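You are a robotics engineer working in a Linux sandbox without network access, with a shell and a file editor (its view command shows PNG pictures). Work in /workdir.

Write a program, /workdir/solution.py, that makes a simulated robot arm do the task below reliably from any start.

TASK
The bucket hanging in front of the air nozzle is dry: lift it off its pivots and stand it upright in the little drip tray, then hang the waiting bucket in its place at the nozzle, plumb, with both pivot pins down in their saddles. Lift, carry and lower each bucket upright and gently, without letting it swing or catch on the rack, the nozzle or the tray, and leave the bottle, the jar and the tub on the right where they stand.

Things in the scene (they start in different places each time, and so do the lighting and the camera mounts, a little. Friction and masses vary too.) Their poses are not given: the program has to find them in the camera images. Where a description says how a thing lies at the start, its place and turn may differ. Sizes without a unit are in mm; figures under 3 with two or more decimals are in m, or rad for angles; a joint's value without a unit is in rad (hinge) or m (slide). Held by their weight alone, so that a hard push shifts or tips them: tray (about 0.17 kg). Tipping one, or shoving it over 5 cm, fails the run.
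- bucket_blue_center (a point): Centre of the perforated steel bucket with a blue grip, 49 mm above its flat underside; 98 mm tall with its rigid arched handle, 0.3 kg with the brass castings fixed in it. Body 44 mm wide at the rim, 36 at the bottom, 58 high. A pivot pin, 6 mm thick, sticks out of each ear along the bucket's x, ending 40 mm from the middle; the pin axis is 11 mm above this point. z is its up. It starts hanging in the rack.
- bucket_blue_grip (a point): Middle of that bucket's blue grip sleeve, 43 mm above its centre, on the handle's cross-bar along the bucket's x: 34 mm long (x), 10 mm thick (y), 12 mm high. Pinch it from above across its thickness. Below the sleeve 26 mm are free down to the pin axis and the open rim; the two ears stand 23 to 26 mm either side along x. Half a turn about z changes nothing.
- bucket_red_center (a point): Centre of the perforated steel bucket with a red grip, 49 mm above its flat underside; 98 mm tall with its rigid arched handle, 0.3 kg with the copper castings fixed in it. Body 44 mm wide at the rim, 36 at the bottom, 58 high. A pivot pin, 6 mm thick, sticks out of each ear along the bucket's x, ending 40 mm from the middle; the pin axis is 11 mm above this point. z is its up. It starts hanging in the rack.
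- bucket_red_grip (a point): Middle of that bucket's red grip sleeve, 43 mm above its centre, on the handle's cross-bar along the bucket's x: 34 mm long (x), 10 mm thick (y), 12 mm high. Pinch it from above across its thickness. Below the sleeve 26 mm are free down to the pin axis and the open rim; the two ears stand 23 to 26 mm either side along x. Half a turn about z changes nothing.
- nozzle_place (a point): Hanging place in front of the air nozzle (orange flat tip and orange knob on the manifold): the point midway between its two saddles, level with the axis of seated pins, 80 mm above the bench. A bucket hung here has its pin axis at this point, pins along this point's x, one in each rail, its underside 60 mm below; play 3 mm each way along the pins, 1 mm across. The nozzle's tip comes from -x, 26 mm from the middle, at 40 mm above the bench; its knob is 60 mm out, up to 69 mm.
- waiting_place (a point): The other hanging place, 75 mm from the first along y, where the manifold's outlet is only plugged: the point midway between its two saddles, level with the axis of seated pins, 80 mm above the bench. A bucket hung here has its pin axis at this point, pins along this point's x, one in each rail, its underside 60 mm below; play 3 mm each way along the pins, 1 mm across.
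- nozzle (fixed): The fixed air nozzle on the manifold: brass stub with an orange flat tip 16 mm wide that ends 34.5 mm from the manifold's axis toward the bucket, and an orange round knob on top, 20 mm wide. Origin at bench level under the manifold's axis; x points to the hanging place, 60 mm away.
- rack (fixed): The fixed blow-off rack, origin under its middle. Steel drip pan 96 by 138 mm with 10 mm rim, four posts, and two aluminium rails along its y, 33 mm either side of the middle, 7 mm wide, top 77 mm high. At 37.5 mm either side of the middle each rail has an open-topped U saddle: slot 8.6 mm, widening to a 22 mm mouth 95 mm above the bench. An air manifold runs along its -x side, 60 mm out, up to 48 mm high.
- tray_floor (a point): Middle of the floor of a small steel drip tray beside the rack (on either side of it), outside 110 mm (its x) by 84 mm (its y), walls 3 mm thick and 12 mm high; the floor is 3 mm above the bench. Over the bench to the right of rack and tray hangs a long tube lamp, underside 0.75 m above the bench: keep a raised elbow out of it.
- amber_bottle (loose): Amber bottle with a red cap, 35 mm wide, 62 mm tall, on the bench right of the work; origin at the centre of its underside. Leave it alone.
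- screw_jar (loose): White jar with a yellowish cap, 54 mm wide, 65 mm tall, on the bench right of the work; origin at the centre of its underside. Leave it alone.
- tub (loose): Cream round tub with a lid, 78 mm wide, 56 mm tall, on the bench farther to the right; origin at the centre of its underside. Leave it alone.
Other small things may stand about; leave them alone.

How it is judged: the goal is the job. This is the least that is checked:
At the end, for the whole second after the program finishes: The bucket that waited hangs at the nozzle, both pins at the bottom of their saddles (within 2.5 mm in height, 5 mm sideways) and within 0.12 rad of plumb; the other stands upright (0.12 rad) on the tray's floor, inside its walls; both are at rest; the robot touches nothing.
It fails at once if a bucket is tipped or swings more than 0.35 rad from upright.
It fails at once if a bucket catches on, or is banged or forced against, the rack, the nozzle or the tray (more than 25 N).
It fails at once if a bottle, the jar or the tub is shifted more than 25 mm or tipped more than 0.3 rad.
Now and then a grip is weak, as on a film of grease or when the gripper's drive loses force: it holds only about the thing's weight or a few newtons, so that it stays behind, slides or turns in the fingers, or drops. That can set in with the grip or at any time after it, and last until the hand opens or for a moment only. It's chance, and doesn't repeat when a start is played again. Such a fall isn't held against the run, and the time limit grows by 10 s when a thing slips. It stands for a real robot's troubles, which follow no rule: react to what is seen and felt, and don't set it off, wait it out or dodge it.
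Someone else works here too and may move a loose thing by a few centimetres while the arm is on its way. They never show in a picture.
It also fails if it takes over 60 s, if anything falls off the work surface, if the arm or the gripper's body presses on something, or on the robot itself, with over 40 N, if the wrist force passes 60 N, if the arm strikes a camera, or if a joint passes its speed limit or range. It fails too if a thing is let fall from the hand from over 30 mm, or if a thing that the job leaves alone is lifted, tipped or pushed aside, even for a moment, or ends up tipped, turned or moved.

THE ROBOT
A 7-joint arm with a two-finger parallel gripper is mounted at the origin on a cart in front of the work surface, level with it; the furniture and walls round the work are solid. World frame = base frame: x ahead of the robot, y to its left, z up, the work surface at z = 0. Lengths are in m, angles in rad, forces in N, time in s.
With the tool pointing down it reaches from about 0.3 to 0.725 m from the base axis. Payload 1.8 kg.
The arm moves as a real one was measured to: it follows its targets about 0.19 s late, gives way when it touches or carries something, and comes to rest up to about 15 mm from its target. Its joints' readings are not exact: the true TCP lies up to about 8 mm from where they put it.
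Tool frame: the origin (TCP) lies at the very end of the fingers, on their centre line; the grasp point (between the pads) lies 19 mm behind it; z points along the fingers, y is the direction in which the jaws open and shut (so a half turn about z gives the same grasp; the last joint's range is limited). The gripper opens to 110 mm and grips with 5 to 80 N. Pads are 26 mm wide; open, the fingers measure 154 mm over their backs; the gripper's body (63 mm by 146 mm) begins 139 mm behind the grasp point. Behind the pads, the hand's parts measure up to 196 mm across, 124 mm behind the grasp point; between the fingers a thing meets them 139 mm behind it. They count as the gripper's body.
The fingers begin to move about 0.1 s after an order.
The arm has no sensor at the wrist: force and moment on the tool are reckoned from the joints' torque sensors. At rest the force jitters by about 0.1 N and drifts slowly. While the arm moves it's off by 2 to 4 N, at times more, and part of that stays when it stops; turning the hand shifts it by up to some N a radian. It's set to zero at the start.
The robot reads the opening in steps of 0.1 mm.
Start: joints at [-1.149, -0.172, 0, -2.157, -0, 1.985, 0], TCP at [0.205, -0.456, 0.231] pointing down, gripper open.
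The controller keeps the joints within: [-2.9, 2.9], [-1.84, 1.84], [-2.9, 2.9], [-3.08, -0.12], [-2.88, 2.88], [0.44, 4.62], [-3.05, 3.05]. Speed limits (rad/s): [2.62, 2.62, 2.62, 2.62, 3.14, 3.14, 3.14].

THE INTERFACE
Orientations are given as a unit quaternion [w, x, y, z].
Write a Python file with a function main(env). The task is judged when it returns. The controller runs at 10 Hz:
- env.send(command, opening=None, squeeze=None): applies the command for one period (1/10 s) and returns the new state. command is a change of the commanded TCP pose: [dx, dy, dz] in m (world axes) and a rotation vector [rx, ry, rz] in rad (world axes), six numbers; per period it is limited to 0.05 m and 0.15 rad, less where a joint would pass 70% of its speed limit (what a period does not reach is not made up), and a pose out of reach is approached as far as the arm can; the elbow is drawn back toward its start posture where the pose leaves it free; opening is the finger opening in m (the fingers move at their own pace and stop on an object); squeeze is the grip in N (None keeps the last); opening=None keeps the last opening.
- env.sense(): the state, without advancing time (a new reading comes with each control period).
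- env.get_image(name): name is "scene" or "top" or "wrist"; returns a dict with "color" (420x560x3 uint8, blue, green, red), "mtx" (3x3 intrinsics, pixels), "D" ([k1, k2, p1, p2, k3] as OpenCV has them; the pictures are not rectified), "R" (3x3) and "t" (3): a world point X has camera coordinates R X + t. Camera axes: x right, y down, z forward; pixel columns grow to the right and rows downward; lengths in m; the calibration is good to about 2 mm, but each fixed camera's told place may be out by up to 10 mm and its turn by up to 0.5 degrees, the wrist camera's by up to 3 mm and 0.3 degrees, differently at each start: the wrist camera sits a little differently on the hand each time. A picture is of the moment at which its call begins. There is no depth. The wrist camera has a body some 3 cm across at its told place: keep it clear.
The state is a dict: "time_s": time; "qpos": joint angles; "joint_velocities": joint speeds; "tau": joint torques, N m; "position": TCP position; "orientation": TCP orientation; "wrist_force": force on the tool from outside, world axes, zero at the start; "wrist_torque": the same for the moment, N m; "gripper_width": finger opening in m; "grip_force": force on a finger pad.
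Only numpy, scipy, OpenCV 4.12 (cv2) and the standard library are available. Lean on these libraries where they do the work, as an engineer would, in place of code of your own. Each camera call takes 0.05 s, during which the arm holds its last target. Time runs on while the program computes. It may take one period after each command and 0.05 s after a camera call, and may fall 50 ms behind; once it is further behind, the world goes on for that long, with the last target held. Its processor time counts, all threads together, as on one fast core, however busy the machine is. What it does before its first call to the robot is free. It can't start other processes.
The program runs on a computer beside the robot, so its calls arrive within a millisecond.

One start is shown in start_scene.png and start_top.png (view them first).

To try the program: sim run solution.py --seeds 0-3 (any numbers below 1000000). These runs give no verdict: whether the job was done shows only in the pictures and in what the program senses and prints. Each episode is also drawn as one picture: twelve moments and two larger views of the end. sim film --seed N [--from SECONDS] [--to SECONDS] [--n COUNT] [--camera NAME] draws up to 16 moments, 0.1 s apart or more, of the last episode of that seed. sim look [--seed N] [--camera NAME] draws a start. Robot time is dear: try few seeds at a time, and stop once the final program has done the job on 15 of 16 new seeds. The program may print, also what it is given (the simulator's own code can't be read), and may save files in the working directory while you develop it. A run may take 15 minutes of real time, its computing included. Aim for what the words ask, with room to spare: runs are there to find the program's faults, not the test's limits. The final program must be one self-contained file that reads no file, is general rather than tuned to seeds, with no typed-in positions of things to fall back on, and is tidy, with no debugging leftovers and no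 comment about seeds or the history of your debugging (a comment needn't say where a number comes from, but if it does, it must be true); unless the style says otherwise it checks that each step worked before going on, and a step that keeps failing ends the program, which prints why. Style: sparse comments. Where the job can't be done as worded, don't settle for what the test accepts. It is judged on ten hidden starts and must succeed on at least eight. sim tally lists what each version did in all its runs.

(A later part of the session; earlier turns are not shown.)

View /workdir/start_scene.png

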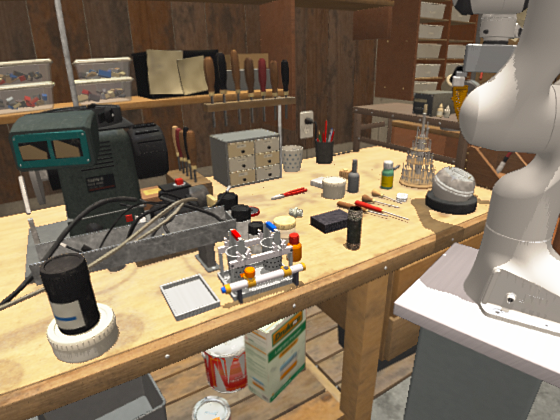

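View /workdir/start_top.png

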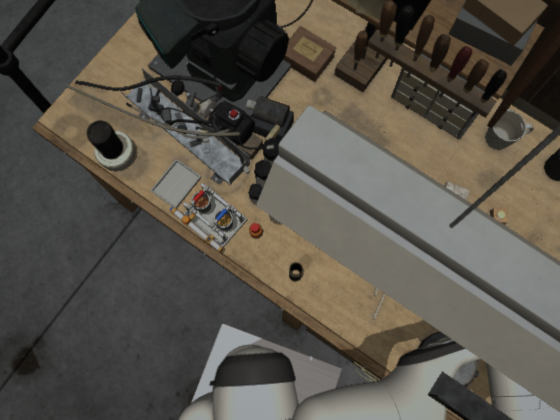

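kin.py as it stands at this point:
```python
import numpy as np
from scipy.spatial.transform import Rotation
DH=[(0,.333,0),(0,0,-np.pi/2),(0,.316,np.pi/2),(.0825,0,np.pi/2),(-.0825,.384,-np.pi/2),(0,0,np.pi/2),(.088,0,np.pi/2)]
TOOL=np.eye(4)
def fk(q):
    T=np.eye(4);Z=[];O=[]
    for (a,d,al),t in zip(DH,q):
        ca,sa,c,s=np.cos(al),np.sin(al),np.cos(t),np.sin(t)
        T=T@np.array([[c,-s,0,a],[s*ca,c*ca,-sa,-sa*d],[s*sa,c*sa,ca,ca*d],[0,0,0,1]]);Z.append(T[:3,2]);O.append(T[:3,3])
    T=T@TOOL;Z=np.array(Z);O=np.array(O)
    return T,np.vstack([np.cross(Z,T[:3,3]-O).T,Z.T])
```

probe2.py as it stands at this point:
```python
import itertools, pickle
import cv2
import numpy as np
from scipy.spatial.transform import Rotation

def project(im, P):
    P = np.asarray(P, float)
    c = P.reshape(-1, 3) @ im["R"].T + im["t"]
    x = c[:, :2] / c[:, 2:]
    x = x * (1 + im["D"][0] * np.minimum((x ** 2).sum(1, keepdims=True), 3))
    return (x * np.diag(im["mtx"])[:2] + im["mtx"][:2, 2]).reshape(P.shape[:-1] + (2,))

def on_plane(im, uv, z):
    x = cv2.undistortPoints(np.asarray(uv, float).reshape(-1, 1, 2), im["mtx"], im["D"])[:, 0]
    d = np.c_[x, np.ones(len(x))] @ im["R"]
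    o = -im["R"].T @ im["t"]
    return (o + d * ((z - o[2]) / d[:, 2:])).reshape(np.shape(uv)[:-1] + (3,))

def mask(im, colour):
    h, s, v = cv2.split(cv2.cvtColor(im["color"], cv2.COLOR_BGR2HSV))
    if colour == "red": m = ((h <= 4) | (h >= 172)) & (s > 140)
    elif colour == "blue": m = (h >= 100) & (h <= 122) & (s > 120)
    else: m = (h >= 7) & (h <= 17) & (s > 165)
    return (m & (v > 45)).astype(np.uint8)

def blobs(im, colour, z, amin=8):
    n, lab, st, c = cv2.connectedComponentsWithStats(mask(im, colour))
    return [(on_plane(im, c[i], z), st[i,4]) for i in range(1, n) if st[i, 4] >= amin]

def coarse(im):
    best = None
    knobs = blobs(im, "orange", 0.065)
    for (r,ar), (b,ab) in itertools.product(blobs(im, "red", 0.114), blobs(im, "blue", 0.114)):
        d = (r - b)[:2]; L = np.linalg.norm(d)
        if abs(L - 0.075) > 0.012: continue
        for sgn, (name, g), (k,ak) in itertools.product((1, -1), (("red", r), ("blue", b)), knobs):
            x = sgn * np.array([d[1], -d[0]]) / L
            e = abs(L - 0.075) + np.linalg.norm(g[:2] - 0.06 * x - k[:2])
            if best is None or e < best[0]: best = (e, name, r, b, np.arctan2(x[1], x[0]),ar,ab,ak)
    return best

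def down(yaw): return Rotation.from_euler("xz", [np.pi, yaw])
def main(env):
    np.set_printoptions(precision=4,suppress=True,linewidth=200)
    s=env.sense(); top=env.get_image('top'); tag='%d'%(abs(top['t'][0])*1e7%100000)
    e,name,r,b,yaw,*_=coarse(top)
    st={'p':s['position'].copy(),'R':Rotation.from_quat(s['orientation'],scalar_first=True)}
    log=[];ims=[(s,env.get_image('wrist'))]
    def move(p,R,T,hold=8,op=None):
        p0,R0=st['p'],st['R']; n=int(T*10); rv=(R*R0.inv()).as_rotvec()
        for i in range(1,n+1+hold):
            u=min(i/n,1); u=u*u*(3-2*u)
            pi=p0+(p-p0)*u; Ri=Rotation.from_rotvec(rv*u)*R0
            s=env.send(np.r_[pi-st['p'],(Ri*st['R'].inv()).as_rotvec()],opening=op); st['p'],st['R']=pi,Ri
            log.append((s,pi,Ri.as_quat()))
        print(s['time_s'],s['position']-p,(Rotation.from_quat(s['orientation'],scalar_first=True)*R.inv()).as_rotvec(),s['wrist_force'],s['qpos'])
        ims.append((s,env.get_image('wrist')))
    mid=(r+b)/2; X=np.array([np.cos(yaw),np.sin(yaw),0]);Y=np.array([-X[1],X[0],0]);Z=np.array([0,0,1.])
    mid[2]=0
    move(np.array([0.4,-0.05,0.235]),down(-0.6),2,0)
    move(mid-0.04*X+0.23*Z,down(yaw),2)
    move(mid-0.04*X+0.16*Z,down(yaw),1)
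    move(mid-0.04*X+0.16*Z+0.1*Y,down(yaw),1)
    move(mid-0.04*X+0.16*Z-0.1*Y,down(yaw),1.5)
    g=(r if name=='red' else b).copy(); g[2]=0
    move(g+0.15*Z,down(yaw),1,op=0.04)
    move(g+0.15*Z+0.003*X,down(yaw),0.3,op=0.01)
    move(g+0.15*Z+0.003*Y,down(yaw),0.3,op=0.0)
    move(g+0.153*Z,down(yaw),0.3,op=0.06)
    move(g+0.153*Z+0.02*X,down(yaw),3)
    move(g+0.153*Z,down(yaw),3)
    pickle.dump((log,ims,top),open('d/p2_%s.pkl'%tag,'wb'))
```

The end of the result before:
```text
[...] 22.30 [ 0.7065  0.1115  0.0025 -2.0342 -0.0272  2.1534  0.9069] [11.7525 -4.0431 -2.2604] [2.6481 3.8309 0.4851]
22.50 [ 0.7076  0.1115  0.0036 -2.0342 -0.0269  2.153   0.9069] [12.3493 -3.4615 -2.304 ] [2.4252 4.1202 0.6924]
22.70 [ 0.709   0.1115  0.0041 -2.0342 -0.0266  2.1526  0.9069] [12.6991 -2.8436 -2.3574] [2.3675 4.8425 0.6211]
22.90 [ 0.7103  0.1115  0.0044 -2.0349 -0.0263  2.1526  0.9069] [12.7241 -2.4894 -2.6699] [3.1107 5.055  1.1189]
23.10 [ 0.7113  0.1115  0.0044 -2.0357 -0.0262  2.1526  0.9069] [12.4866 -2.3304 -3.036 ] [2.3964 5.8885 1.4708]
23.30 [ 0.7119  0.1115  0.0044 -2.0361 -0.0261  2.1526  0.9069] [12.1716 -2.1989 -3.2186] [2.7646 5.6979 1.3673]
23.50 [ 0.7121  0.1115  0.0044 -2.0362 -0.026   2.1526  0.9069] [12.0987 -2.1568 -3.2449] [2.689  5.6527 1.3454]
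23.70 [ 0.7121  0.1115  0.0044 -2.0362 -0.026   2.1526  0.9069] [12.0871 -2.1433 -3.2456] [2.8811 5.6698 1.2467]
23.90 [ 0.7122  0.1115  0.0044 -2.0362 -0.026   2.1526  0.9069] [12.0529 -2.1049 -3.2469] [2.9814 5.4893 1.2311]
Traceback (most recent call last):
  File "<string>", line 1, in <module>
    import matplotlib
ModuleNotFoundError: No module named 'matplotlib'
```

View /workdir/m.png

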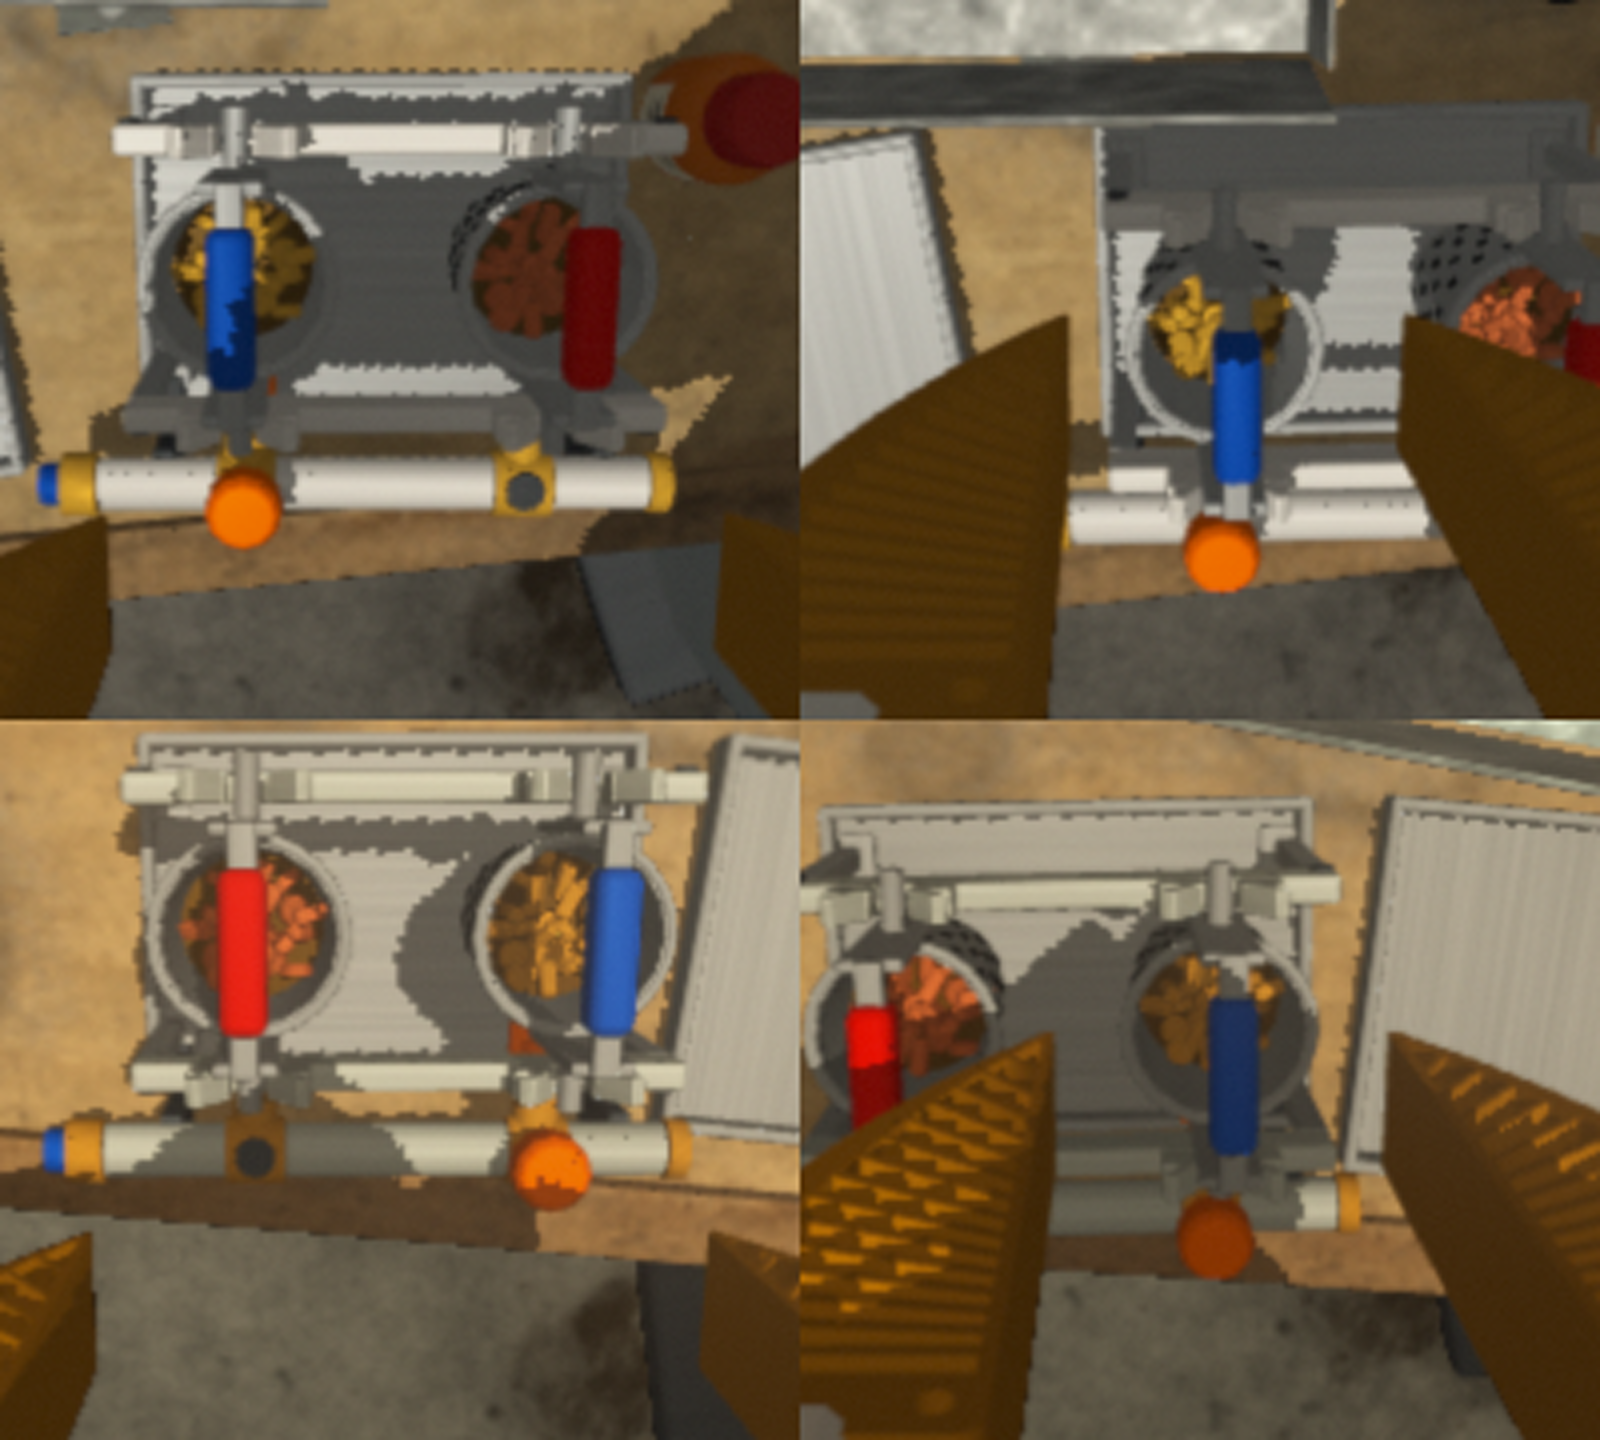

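```bash
cd /workdir; sed -i 's/^TOOL=np.eye(4)/TOOL=np.eye(4);TOOL[2,3]=0.3483/' kin.py; which gcc cc g++ clang; cat > id.py <<'E'
import kin,pickle,glob,numpy as np
from kin import *
np.set_printoptions(precision=4,suppress=True,linewidth=200)
logs=[pickle.load(open(f,'rb')) for f in sorted(glob.glob('d/p2*'))]
def ik(q,p,R,q0,k):
    T,J=fk(q); q=q+k*(np.eye(7)-np.linalg.pinv(J)@J)@(q0-q)
    for _ in range(4):
        T,J=fk(q); q=q+np.linalg.pinv(J)@np.r_[p-T[:3,3],(R*Rotation.from_matrix(T[:3,:3]).inv()).as_rotvec()]
    return q
def qcs(L,k):
    q0=L[1][0][0]['qpos'];q=q0.copy();o=[]
    for s,p,r in L[0]: q=ik(q,p,Rotation.from_quat(r),q0,k);o.append(q)
    return np.array(o)
if __name__=='__main__':
  for L in logs:
    Q=np.array([s['qpos'] for s,_,_ in L[0]]);q0=L[1][0][0]['qpos']
    for i in range(1,len(Q)-1,6):
        J=fk(Q[i])[1];n=np.linalg.svd(J)[2][-1];n*=np.sign(n[2]); print(i,'%.4f %.4f'%(n@(Q[i+1]-Q[i-1])/2,n@(q0-Q[i])),Q[i,2],n)
E
python3 id.py
```

```text
1 0.0009 -0.0005 0.0008459066493955873 [-0.7168 -0.0001  0.6783 -0.      0.1272  0.     -0.0995]
7 -0.0044 0.0069 0.08410141887226495 [-0.7094 -0.0172  0.6524  0.0006  0.2057 -0.0024 -0.1687]
13 -0.0160 0.0518 0.2606543580453668 [-0.6772 -0.0874  0.5882  0.0091  0.324  -0.0397 -0.2849]
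19 -0.0223 0.1611 0.3656601989089654 [-0.6683 -0.1282  0.5733  0.0133  0.3399 -0.0586 -0.2986]
25 -0.0331 0.2852 0.34980240593473566 [-0.6721 -0.12    0.5786  0.013   0.3326 -0.0573 -0.2916]
31 -0.0260 0.4419 0.43199170914852775 [-0.6668 -0.15    0.5709  0.0155  0.3388 -0.0685 -0.2954]
37 -0.0268 0.5830 0.5177484697498899 [-0.6849 -0.1484  0.5992  0.0131  0.2944 -0.0573 -0.2444]
43 -0.0260 0.7134 0.4698778040417256 [-0.7024 -0.1062  0.6339  0.0083  0.2357 -0.0358 -0.1915]
49 -0.0170 0.8523 0.37681389744045196 [-0.7065 -0.0795  0.6439  0.0063  0.2184 -0.0267 -0.1776]
55 -0.0171 0.9258 0.31609662446299186 [-0.7034 -0.0517  0.6688  0.004   0.1843 -0.0162 -0.1448]
61 -0.0134 0.9956 0.25983253585479543 [-0.7022 -0.0356  0.6806  0.0028  0.1627 -0.011  -0.1257]
67 -0.0086 1.0679 0.21058974031711092 [-0.7026 -0.0286  0.6812  0.0023  0.1609 -0.0093 -0.1244]
73 -0.0115 1.0699 0.2059361956432762 [-0.71   -0.0102  0.7002  0.0004  0.0596 -0.0016 -0.0444]
79 -0.0088 1.0244 0.18579597299574838 [-0.7018  0.0067  0.7102 -0.0001 -0.0443  0.0004  0.0317]
85 -0.0060 1.0751 0.14978507210120748 [-0.7018  0.0054  0.7103 -0.0001 -0.0439  0.0004  0.0315]
91 -0.0115 1.2161 0.08082592442642499 [-0.7096 -0.0034  0.7018  0.0001  0.0502 -0.0005 -0.0376]
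97 0.0010 1.3496 -0.011356278809763589 [-0.677   0.0027  0.6553  0.0006  0.2619 -0.0025 -0.2091]
103 0.0000 1.3518 -0.024889613578411917 [-0.6578  0.0068  0.6379  0.0004  0.3118 -0.0017 -0.2512]
109 0.0025 1.3504 -0.023429700846952735 [-0.6577  0.0064  0.6379  0.0004  0.3121 -0.0017 -0.2512]
115 -0.0019 1.2811 0.03161223422612509 [-0.7044 -0.0036  0.6876  0.0002  0.1401 -0.0007 -0.1067]
121 -0.0000 1.2116 0.038352189095316104 [-0.7087 -0.0009  0.7047  0.      0.0277 -0.0001 -0.0204]
127 -0.0004 1.2124 0.038118710951804975 [-0.7087 -0.0009  0.7047  0.      0.0277 -0.0001 -0.0204]
133 -0.0010 1.2164 0.033783776739569935 [-0.7087 -0.0008  0.7047  0.      0.0277 -0.0001 -0.0204]
139 -0.0018 1.2236 0.031090383670953448 [-0.7087 -0.0007  0.7047  0.      0.0274 -0.0001 -0.0202]
145 -0.0009 1.2276 0.029136515521035994 [-0.7087 -0.0006  0.7048  0.      0.0267 -0.0001 -0.0197]
151 -0.0006 1.2324 0.02439068600730148 [-0.7087 -0.0005  0.7048  0.      0.0267 -0.0001 -0.0196]
157 -0.0006 1.2358 0.022043622204415306 [-0.7087 -0.0005  0.7048  0.      0.0267 -0.0001 -0.0196]
163 -0.0005 1.2386 0.019321388996461866 [-0.7087 -0.0004  0.7048  0.      0.0267 -0.0001 -0.0196]
169 -0.0008 1.2425 0.013714500873331436 [-0.7087 -0.0003  0.7047  0.      0.0267 -0.0001 -0.0196]
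175 -0.0008 1.2433 0.006674192239498007 [-0.7085 -0.0001  0.7052  0.      0.0215 -0.0001 -0.0157]
181 -0.0006 1.2413 0.0004404275914915463 [-0.708  -0.      0.706   0.      0.0134 -0.0001 -0.0098]
187 -0.0001 1.2395 -0.0028539651914653436 [-0.7077  0.      0.7064  0.      0.0084 -0.     -0.0061]
193 -0.0000 1.2390 -0.0029842027116331587 [-0.7077  0.      0.7065  0.      0.0077 -0.     -0.0056]
199 -0.0000 1.2390 -0.002987993857755211 [-0.7077  0.      0.7065  0.      0.0077 -0.     -0.0056]
205 0.0000 1.2390 -0.002987228954730778 [-0.7077  0.      0.7065  0.      0.0077 -0.     -0.0056]
211 -0.0001 1.2372 0.0008263023538569445 [-0.7077 -0.      0.7065  0.      0.0077 -0.     -0.0056]
217 -0.0003 1.2385 0.004009131036843027 [-0.7077 -0.      0.7065  0.      0.0077 -0.     -0.0056]
223 -0.0004 1.2407 0.005361724290260966 [-0.7077 -0.      0.7065  0.      0.0077 -0.     -0.0056]
229 -0.0000 1.2417 0.0053614581370928244 [-0.7077 -0.      0.7065  0.      0.0077 -0.     -0.0056]
1 0.0009 -0.0005 0.0008477396999755284 [-0.7168 -0.0001  0.6783  0.      0.1272 -0.     -0.0995]
7 -0.0044 0.0069 0.08410407533246993 [-0.7094 -0.0172  0.6524  0.0006  0.2057 -0.0024 -0.1687]
13 -0.0160 0.0518 0.2606551518849356 [-0.6772 -0.0874  0.5882  0.0091  0.324  -0.0397 -0.2849]
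19 -0.0223 0.1611 0.36566067012105485 [-0.6683 -0.1282  0.5733  0.0133  0.3399 -0.0586 -0.2986]
25 -0.0325 0.2948 0.36077918362712125 [-0.6712 -0.1241  0.5778  0.0132  0.3335 -0.058  -0.2923]
31 -0.0277 0.4393 0.5229108032921599 [-0.673  -0.1685  0.5773  0.0148  0.3247 -0.0653 -0.2749]
37 -0.0366 0.5188 0.6540738418081439 [-0.7164 -0.0703  0.677   0.0019  0.1221 -0.0078 -0.0927]
43 -0.0291 0.5329 0.5748201080218351 [-0.6993  0.0194  0.7129  0.0001 -0.0395 -0.0003  0.0282]
49 -0.0195 0.6988 0.4595462316567217 [-0.6998  0.0149  0.7127  0.0001 -0.0372 -0.0003  0.0266]
55 -0.0192 0.7838 0.3700219076524596 [-0.6932  0.0237  0.7144  0.0002 -0.0752 -0.0007  0.0534]
61 -0.0149 0.8652 0.2967169026192689 [-0.6902  0.0242  0.7132  0.0003 -0.0979 -0.0011  0.069 ]
67 -0.0100 0.9506 0.2379461464609052 [-0.6907  0.0192  0.7132  0.0003 -0.0966 -0.0011  0.068 ]
73 -0.0121 0.9004 0.20965124339806995 [-0.6604  0.0325  0.7138  0.0012 -0.1924 -0.0047  0.1273]
79 -0.0079 0.8330 0.16888599785319616 [-0.62    0.0369  0.712   0.0022 -0.2785 -0.0085  0.1724]
85 -0.0047 0.8836 0.13358903528265398 [-0.6204  0.0292  0.7126  0.0022 -0.2773 -0.0084  0.1715]
91 -0.0058 1.0650 0.0800552057162835 [-0.6613  0.0127  0.7147  0.0016 -0.1892 -0.0061  0.1262]
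97 -0.0016 1.3364 0.013296928314369494 [-0.7092 -0.0004  0.7042 -0.0002  0.0283  0.0007 -0.0211]
103 0.0000 1.3827 -0.00018266281089030588 [-0.7094 -0.0001  0.6963 -0.0005  0.0871  0.0021 -0.0661]
109 0.0000 1.3827 -0.0001834834453694183 [-0.7094 -0.0001  0.6962 -0.0005  0.0874  0.002  -0.0662]
115 0.0009 1.3049 0.0037666684022404336 [-0.7063  0.      0.7078  0.0001 -0.009  -0.0002  0.0065]
121 -0.0000 1.2474 0.005331359102823699 [-0.6979  0.0004  0.7111  0.0004 -0.0699 -0.0015  0.0497]
127 -0.0000 1.2475 0.005331502079399404 [-0.6978  0.0004  0.7111  0.0004 -0.07   -0.0015  0.0497]
133 0.0000 1.2456 0.005331545002491618 [-0.6975  0.0004  0.7112  0.0004 -0.0719 -0.0015  0.051 ]
139 -0.0009 1.2459 0.005332159249709897 [-0.6974  0.0004  0.7112  0.0004 -0.0725 -0.0015  0.0514]
145 -0.0000 1.2469 0.005329486915268173 [-0.6973  0.0004  0.7112  0.0004 -0.0731 -0.0015  0.0518]
151 -0.0000 1.2469 0.005329001934590058 [-0.6972  0.0004  0.7112  0.0004 -0.0731 -0.0015  0.0518]
157 0.0000 1.2468 0.005328975054914294 [-0.6972  0.0004  0.7112  0.0004 -0.0731 -0.0015  0.0518]
163 -0.0000 1.2468 0.005330460695362707 [-0.6972  0.0004  0.7112  0.0004 -0.0732 -0.0015  0.0518]
169 -0.0007 1.2492 0.001780588042220908 [-0.6971  0.0002  0.7113  0.0004 -0.0732 -0.0015  0.0518]
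175 -0.0006 1.2463 -0.004323062459697645 [-0.6957 -0.0002  0.7115  0.0004 -0.0806 -0.0016  0.0568]
181 0.0004 1.2364 -0.006868322585946235 [-0.6939 -0.0004  0.7118  0.0005 -0.0892 -0.0018  0.0626]
187 0.0002 1.2286 -0.00719792909149244 [-0.6927 -0.0004  0.7119  0.0005 -0.0946 -0.0019  0.0662]
193 0.0000 1.2276 -0.0071961566626529755 [-0.6926 -0.0005  0.7119  0.0005 -0.0953 -0.0019  0.0667]
199 -0.0000 1.2275 -0.007199066467241004 [-0.6926 -0.0005  0.7119  0.0005 -0.0953 -0.0019  0.0667]
205 0.0000 1.2275 -0.007198482723954026 [-0.6926 -0.0005  0.7119  0.0005 -0.0952 -0.0019  0.0667]
211 0.0008 1.2241 -0.002531417154155259 [-0.6926 -0.0001  0.7119  0.0005 -0.0951 -0.0019  0.0666]
217 -0.0000 1.2204 0.003151282544883423 [-0.6926  0.0003  0.712   0.0005 -0.095  -0.0019  0.0666]
223 -0.0003 1.2223 0.004431064626433733 [-0.6926  0.0004  0.7119  0.0005 -0.0949 -0.0018  0.0666]
229 -0.0000 1.2232 0.004433305564389374 [-0.6926  0.0004  0.7119  0.0005 -0.0949 -0.0018  0.0666]
which: no gcc in (/usr/local/sbin:/usr/local/bin:/usr/sbin:/usr/bin:/sbin:/bin)
which: no cc in (/usr/local/sbin:/usr/local/bin:/usr/sbin:/usr/bin:/sbin:/bin)
which: no g++ in (/usr/local/sbin:/usr/local/bin:/usr/sbin:/usr/bin:/sbin:/bin)
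which: no clang in (/usr/local/sbin:/usr/local/bin:/usr/sbin:/usr/bin:/sbin:/bin)
```

```bash
cd /workdir; cat > id2.py <<'E'
import pickle,glob,numpy as np
from kin import *
np.set_printoptions(precision=4,suppress=True,linewidth=200)
logs=[pickle.load(open(f,'rb')) for f in sorted(glob.glob('d/p2*'))]
def ik(q,p,R,k):
    T,J=fk(q); q=q-k*(np.eye(7)-np.linalg.pinv(J)@J)[:,2]*q[2]
    for _ in range(3):
        T,J=fk(q); q=q+np.linalg.pinv(J)@np.r_[p-T[:3,3],(R*Rotation.from_matrix(T[:3,:3]).inv()).as_rotvec()]
    return q
def qcs(L,k):
    q=L[1][0][0]['qpos'].copy();o=[]
    for s,p,r in L[0]: q=ik(q,p,Rotation.from_quat(r),k);o.append(q)
    return np.array(o)
if __name__=='__main__':
  Q=np.vstack([[s['qpos'] for s,_,_ in L[0]] for L in logs]);V=np.vstack([[s['joint_velocities'] for s,_,_ in L[0]] for L in logs])
  Js=np.array([fk(q)[1] for q in Q])
  for k in (0.06,0.07,0.075,0.08,0.085,0.09,0.1):
    QC=np.vstack([qcs(L,k) for L in logs]);E=QC-Q;dC=np.diff(QC,axis=0,prepend=QC[:1]);dC[len(logs[0][0])]=0
    print('k',k)
    for j in range(7):
        m=abs(V[:,j])>0.008
        A=np.c_[np.sign(V[:,j]),V[:,j],dC[:,j]*10,np.ones(len(V))][m];c=np.linalg.lstsq(A,E[m,j],rcond=None)[0]
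        P=lambda X,sl:np.einsum('nij,nik,nk->nj',Js[:,sl],Js[:,sl],X)[:,j]
        Ee=E-0.1*V
        B=np.c_[A,P(Ee,slice(0,3))[m],P(Ee,slice(3,6))[m]];c2=np.linalg.lstsq(B,E[m,j],rcond=None)[0]
        if j in(0,2) or k==0.08: print(j,m.sum(),c,'%.4f'%np.std(A@c-E[m,j]),c2,'%.4f'%np.std(B@c2-E[m,j]))
E
python3 id2.py
```

```text
k 0.06
0 217 [-0.0139  0.0554  0.1314 -0.0902] 0.0667 [ 0.0249 -0.1016 -0.1889 -0.0812 13.1787  1.379 ] 0.0422
2 235 [ 0.0059 -0.2827  0.1788  0.0905] 0.0602 [ 0.017  -0.3778  0.367   0.1047 -6.4936 -1.842 ] 0.0556
k 0.07
0 217 [-0.0041  0.0287  0.0773 -0.0442] 0.0461 [ 0.0195 -0.0503 -0.133  -0.0381  8.041   0.9666] 0.0330
2 235 [ 0.0101  0.0523 -0.0161  0.0546] 0.0442 [ 0.0154 -0.0215  0.0898  0.06   -2.3765 -1.1591] 0.0425
k 0.075
0 217 [ 0.0005  0.02    0.0593 -0.026 ] 0.0380 [ 0.0179 -0.0281 -0.1004 -0.0216  5.7511  0.7675] 0.0299
2 235 [ 0.0113  0.1508 -0.0625  0.0391] 0.0373 [ 0.0139  0.1049 -0.0052  0.0412 -0.8925 -0.7877] 0.0364
k 0.08
0 217 [ 0.0049  0.0142  0.0449 -0.0103] 0.0317 [ 0.0169 -0.0086 -0.0658 -0.0078  3.6249  0.5821] 0.0278
1 193 [ 0.0147  0.1427  0.1326 -0.0087] 0.0090 [ 0.0135  0.1324  0.1316 -0.008  -1.7633  0.3795] 0.0069
2 235 [ 0.0123  0.2043 -0.0739  0.0251] 0.0314 [ 0.0128  0.1822 -0.0545  0.0249  0.0845 -0.4393] 0.0311
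3 203 [0.018  0.1533 0.1161 0.0019] 0.0076 [ 0.018   0.1414  0.1452  0.0052 -1.3083 -0.3518] 0.0065
4 103 [0.0252 0.1773 0.0022 0.0116] 0.0143 [ 0.0007  0.2326 -0.0149  0.0086  0.1514  1.5773] 0.0132
5 97 [ 0.0107  0.1689  0.0832 -0.0011] 0.0133 [ 0.0129  0.1239  0.0852 -0.0032 -1.0969  0.6521] 0.0046
6 164 [ 0.0226  0.0788  0.0476 -0.0071] 0.0124 [ 0.0236  0.0788  0.0446 -0.0074 -0.     -0.0881] 0.0124
k 0.085
0 217 [0.0092 0.0118 0.0326 0.0033] 0.0276 [ 0.0164  0.0081 -0.0299  0.0041  1.6451  0.4132] 0.0265
2 235 [ 0.0131  0.2236 -0.0583  0.0124] 0.0270 [ 0.0122  0.2189 -0.0644  0.011   0.6211 -0.1257] 0.0269
k 0.09
0 217 [0.0132 0.0131 0.0208 0.0151] 0.0262 [ 0.0163  0.0223  0.0068  0.0143 -0.2044  0.262 ] 0.0261
2 235 [ 0.0139  0.2201 -0.0248  0.0011] 0.0244 [ 0.0122  0.2277 -0.0466 -0.0009  0.8253  0.153 ] 0.0243
k 0.1
0 217 [ 0.0206  0.0278 -0.0045  0.0344] 0.0300 [ 0.0169  0.0449  0.0797  0.0307 -3.5692  0.0138] 0.0275
2 235 [ 0.0154  0.1794  0.068  -0.0185] 0.0248 [ 0.0132  0.204   0.0318 -0.02    0.6106  0.6251] 0.0240
```

```bash
cd /workdir; python3 - <<'E'
s=open('probe2.py').read()
a=s.index("    move(mid-0.04*X+0.16*Z,down(yaw),1)"); b=s.index("    pickle.dump")
s=s[:a]+'''    move(mid-0.04*X+0.17*Z,down(yaw),1,hold=30,op=0.05)
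    rng=np.random.default_rng(0)
    for k in range(20):
        move(mid-0.03*X+0.18*Z+rng.uniform(-1,1,3)*[.025,.025,.025],Rotation.from_rotvec(rng.uniform(-1,1,3)*[.04,.04,.06])*down(yaw),rng.choice([0.2,0.5,1.5,2.5]),hold=6)
'''+s[b:].replace('p2_','p3_')
s=s.replace("        print(s['time_s']","        #print(s['time_s']")
open('probe3.py','w').write(s)
E
sim run probe3.py --seeds 2
cat > fit.py <<'E'
import pickle,glob,numpy as np
from kin import *
from id2 import ik
from scipy.optimize import least_squares
np.set_printoptions(precision=4,suppress=True,linewidth=200)
def mass(q):
    T=np.eye(4);Z=[];O=[];M=np.eye(7)*0.1
    ms=[4.97,.65,3.23,3.59,1.23,1.67,1.9];cs=[(0,0,-.05),(0,-.03,0),(.028,.039,-.067),(-.053,.104,.027),(-.012,.041,-.038),(.06,-.014,-.01),(0,0,.14)];Is=[.01,.02,.03,.025,.025,.004,.008]
    for i,((a,d,al),t) in enumerate(zip(DH,q)):
        ca,sa,c,s=np.cos(al),np.sin(al),np.cos(t),np.sin(t)
        T=T@np.array([[c,-s,0,a],[s*ca,c*ca,-sa,-sa*d],[s*sa,c*sa,ca,ca*d],[0,0,0,1]]);Z.append(T[:3,2]);O.append(T[:3,3])
        Jv=np.cross(Z,(T@np.r_[cs[i],1])[:3]-np.array(O));Jw=np.array(Z);M[:i+1,:i+1]+=ms[i]*Jv@Jv.T+Is[i]*Jw@Jw.T
    return M
x0=np.r_[np.log([40,30,50,25,35,25,10, 400,15, 4,6,5,5,3,2,1, 37,2, 1,1,1,1,.8,.4,.3, 1, .04,.04]),np.zeros(7)]
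def mats(X,J,M):
    P=np.exp(X[:,:28]);A=J[:3].T@J[:3];B=J[3:].T@J[3:];I=np.eye(7)
    K=P[:,:7,None]*I+P[:,7,None,None]*A+P[:,8,None,None]*B
    D=P[:,9:16,None]*I+P[:,16,None,None]*A+P[:,17,None,None]*B
    return K,D,M*P[:,25,None,None],P[:,18:25],P[:,26],P[:,27],X[:,28:]
def step(m,st,qa,qb,n,ext=0,h=0.025):
    K,D,M,f,dl,tf,bias=m;q,v,qf=st
    A=M/h+D+h*K
    for k in range(n):
        w=np.clip(((k+1)*h-dl)/(2*h),0,1)[:,None];qf=qf+(qa+(qb-qa)*w-qf)*(h/(h+tf))[:,None]
        r=np.einsum('nij,nj->ni',K,qf-q)+np.einsum('nij,nj->ni',M,v)/h+bias+ext
        v=v.copy()
        for it in range(7):
            for j in range(7):
                t=r[:,j]-(A[:,j]*v).sum(1)+A[:,j,j]*v[:,j]; v[:,j]=(t-np.minimum(np.maximum(t,-f[:,j]),f[:,j]))/A[:,j,j]
        q=q+h*v
    return q,v,qf
if __name__=='__main__':
    data=[]
    for f,i0 in [(glob.glob('d/p3*')[0],86)]+[(f,106) for f in glob.glob('d/p2*')]:
        L=pickle.load(open(f,'rb'))[0][i0:];Q=np.array([s['qpos'] for s,_,_ in L]);t=np.array([s['time_s'] for s,_,_ in L])
        print(Q[:60:4,2]);q=Q[0].copy();q[2]*=0.7;QC=[]
        for s,p,r in L: q=ik(q,p,Rotation.from_quat(r),0.1);QC.append(q)
        data.append((Q,np.array(QC),t,[fk(q)[1] for q in Q],[mass(q) for q in Q]))
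    def res(X):
        o=[]
        for Q,QC,t,Js,Ms in data:
            st=(np.tile(Q[0],(len(X),1)),np.zeros((len(X),7)),np.tile(QC[0],(len(X),1)))
            for i in range(1,len(Q)):
                st=step(mats(X,Js[i],Ms[i]),st,QC[i-1],QC[i],4);e=st[0]-Q[i]
                o.append(np.c_[e@Js[i].T*[1e3,1e3,1e3,300,300,200],e*[50,200,50,200,200,200,100]])
        return np.c_[np.hstack(o),(X-x0)*3]
    def jac(x):
        r=res(np.vstack([x+0.02*np.eye(len(x)),x-0.02*np.eye(len(x))]));return ((r[:len(x)]-r[len(x):])/0.04).T
    print(np.std(res(x0[None])[0,:-35].reshape(-1,13),0))
    r=least_squares(lambda x:res(x[None])[0],x0,jac,loss='soft_l1',max_nfev=30)
    print(np.std(r.fun[:-35].reshape(-1,13),0));print(np.exp(r.x[:28]),r.x[28:]);np.save('fit.npy',r.x)
E
time OMP_NUM_THREADS=1 python3 fit.py
```

```text
seed 2: ran (47.85 s)
  peaks (forces smoothed over 0.04 s; joint_speed as a share of its limit): {'wrist_N': 1.75, 'joint_speed': 0.23}
seed 2 drawn, picture: /workdir/pics/film_11_2.png
1 run
[0.1137 0.0993 0.0833 0.0677 0.0555 0.0496 0.0448 0.0412 0.0382 0.0354 0.0325 0.0296 0.0302 0.0338 0.0335]
[-0.0002 -0.0002  0.0022  0.0053  0.0053  0.0053  0.0053  0.0053  0.0053  0.0053  0.0053  0.0053  0.0053  0.0053  0.0053]
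[-0.0249 -0.0172  0.0246  0.0384  0.0384  0.0383  0.0353  0.0331  0.0311  0.031   0.0285  0.0253  0.0231  0.0215  0.0199]
[3.1962 3.0371 0.8659 2.5324 2.3969 0.9237 0.1757 0.7031 0.1889 0.7558 2.1361 1.7692 0.5279]
[0.7017 1.106  0.9661 0.503  0.4145 0.4085 0.3587 0.1887 0.3486 0.4636 0.2871 0.2708 0.1587]
[249.1267  26.6451 492.5267  21.4386  33.1077  35.766    5.3151 164.8545   6.8639   8.5964   4.1879  47.8071   4.1491   2.1766   2.0495   0.5428   8.7523   0.5925   1.2433   0.5979   1.1232   0.6499
   1.2027   0.931    0.1995   0.5268   0.1015   0.0429] [-0.8914  0.4325  0.2643 -0.2536 -0.15   -0.1176 -0.0018]

real	1m12.478s
user	1m12.215s
sys	0m0.176s
```

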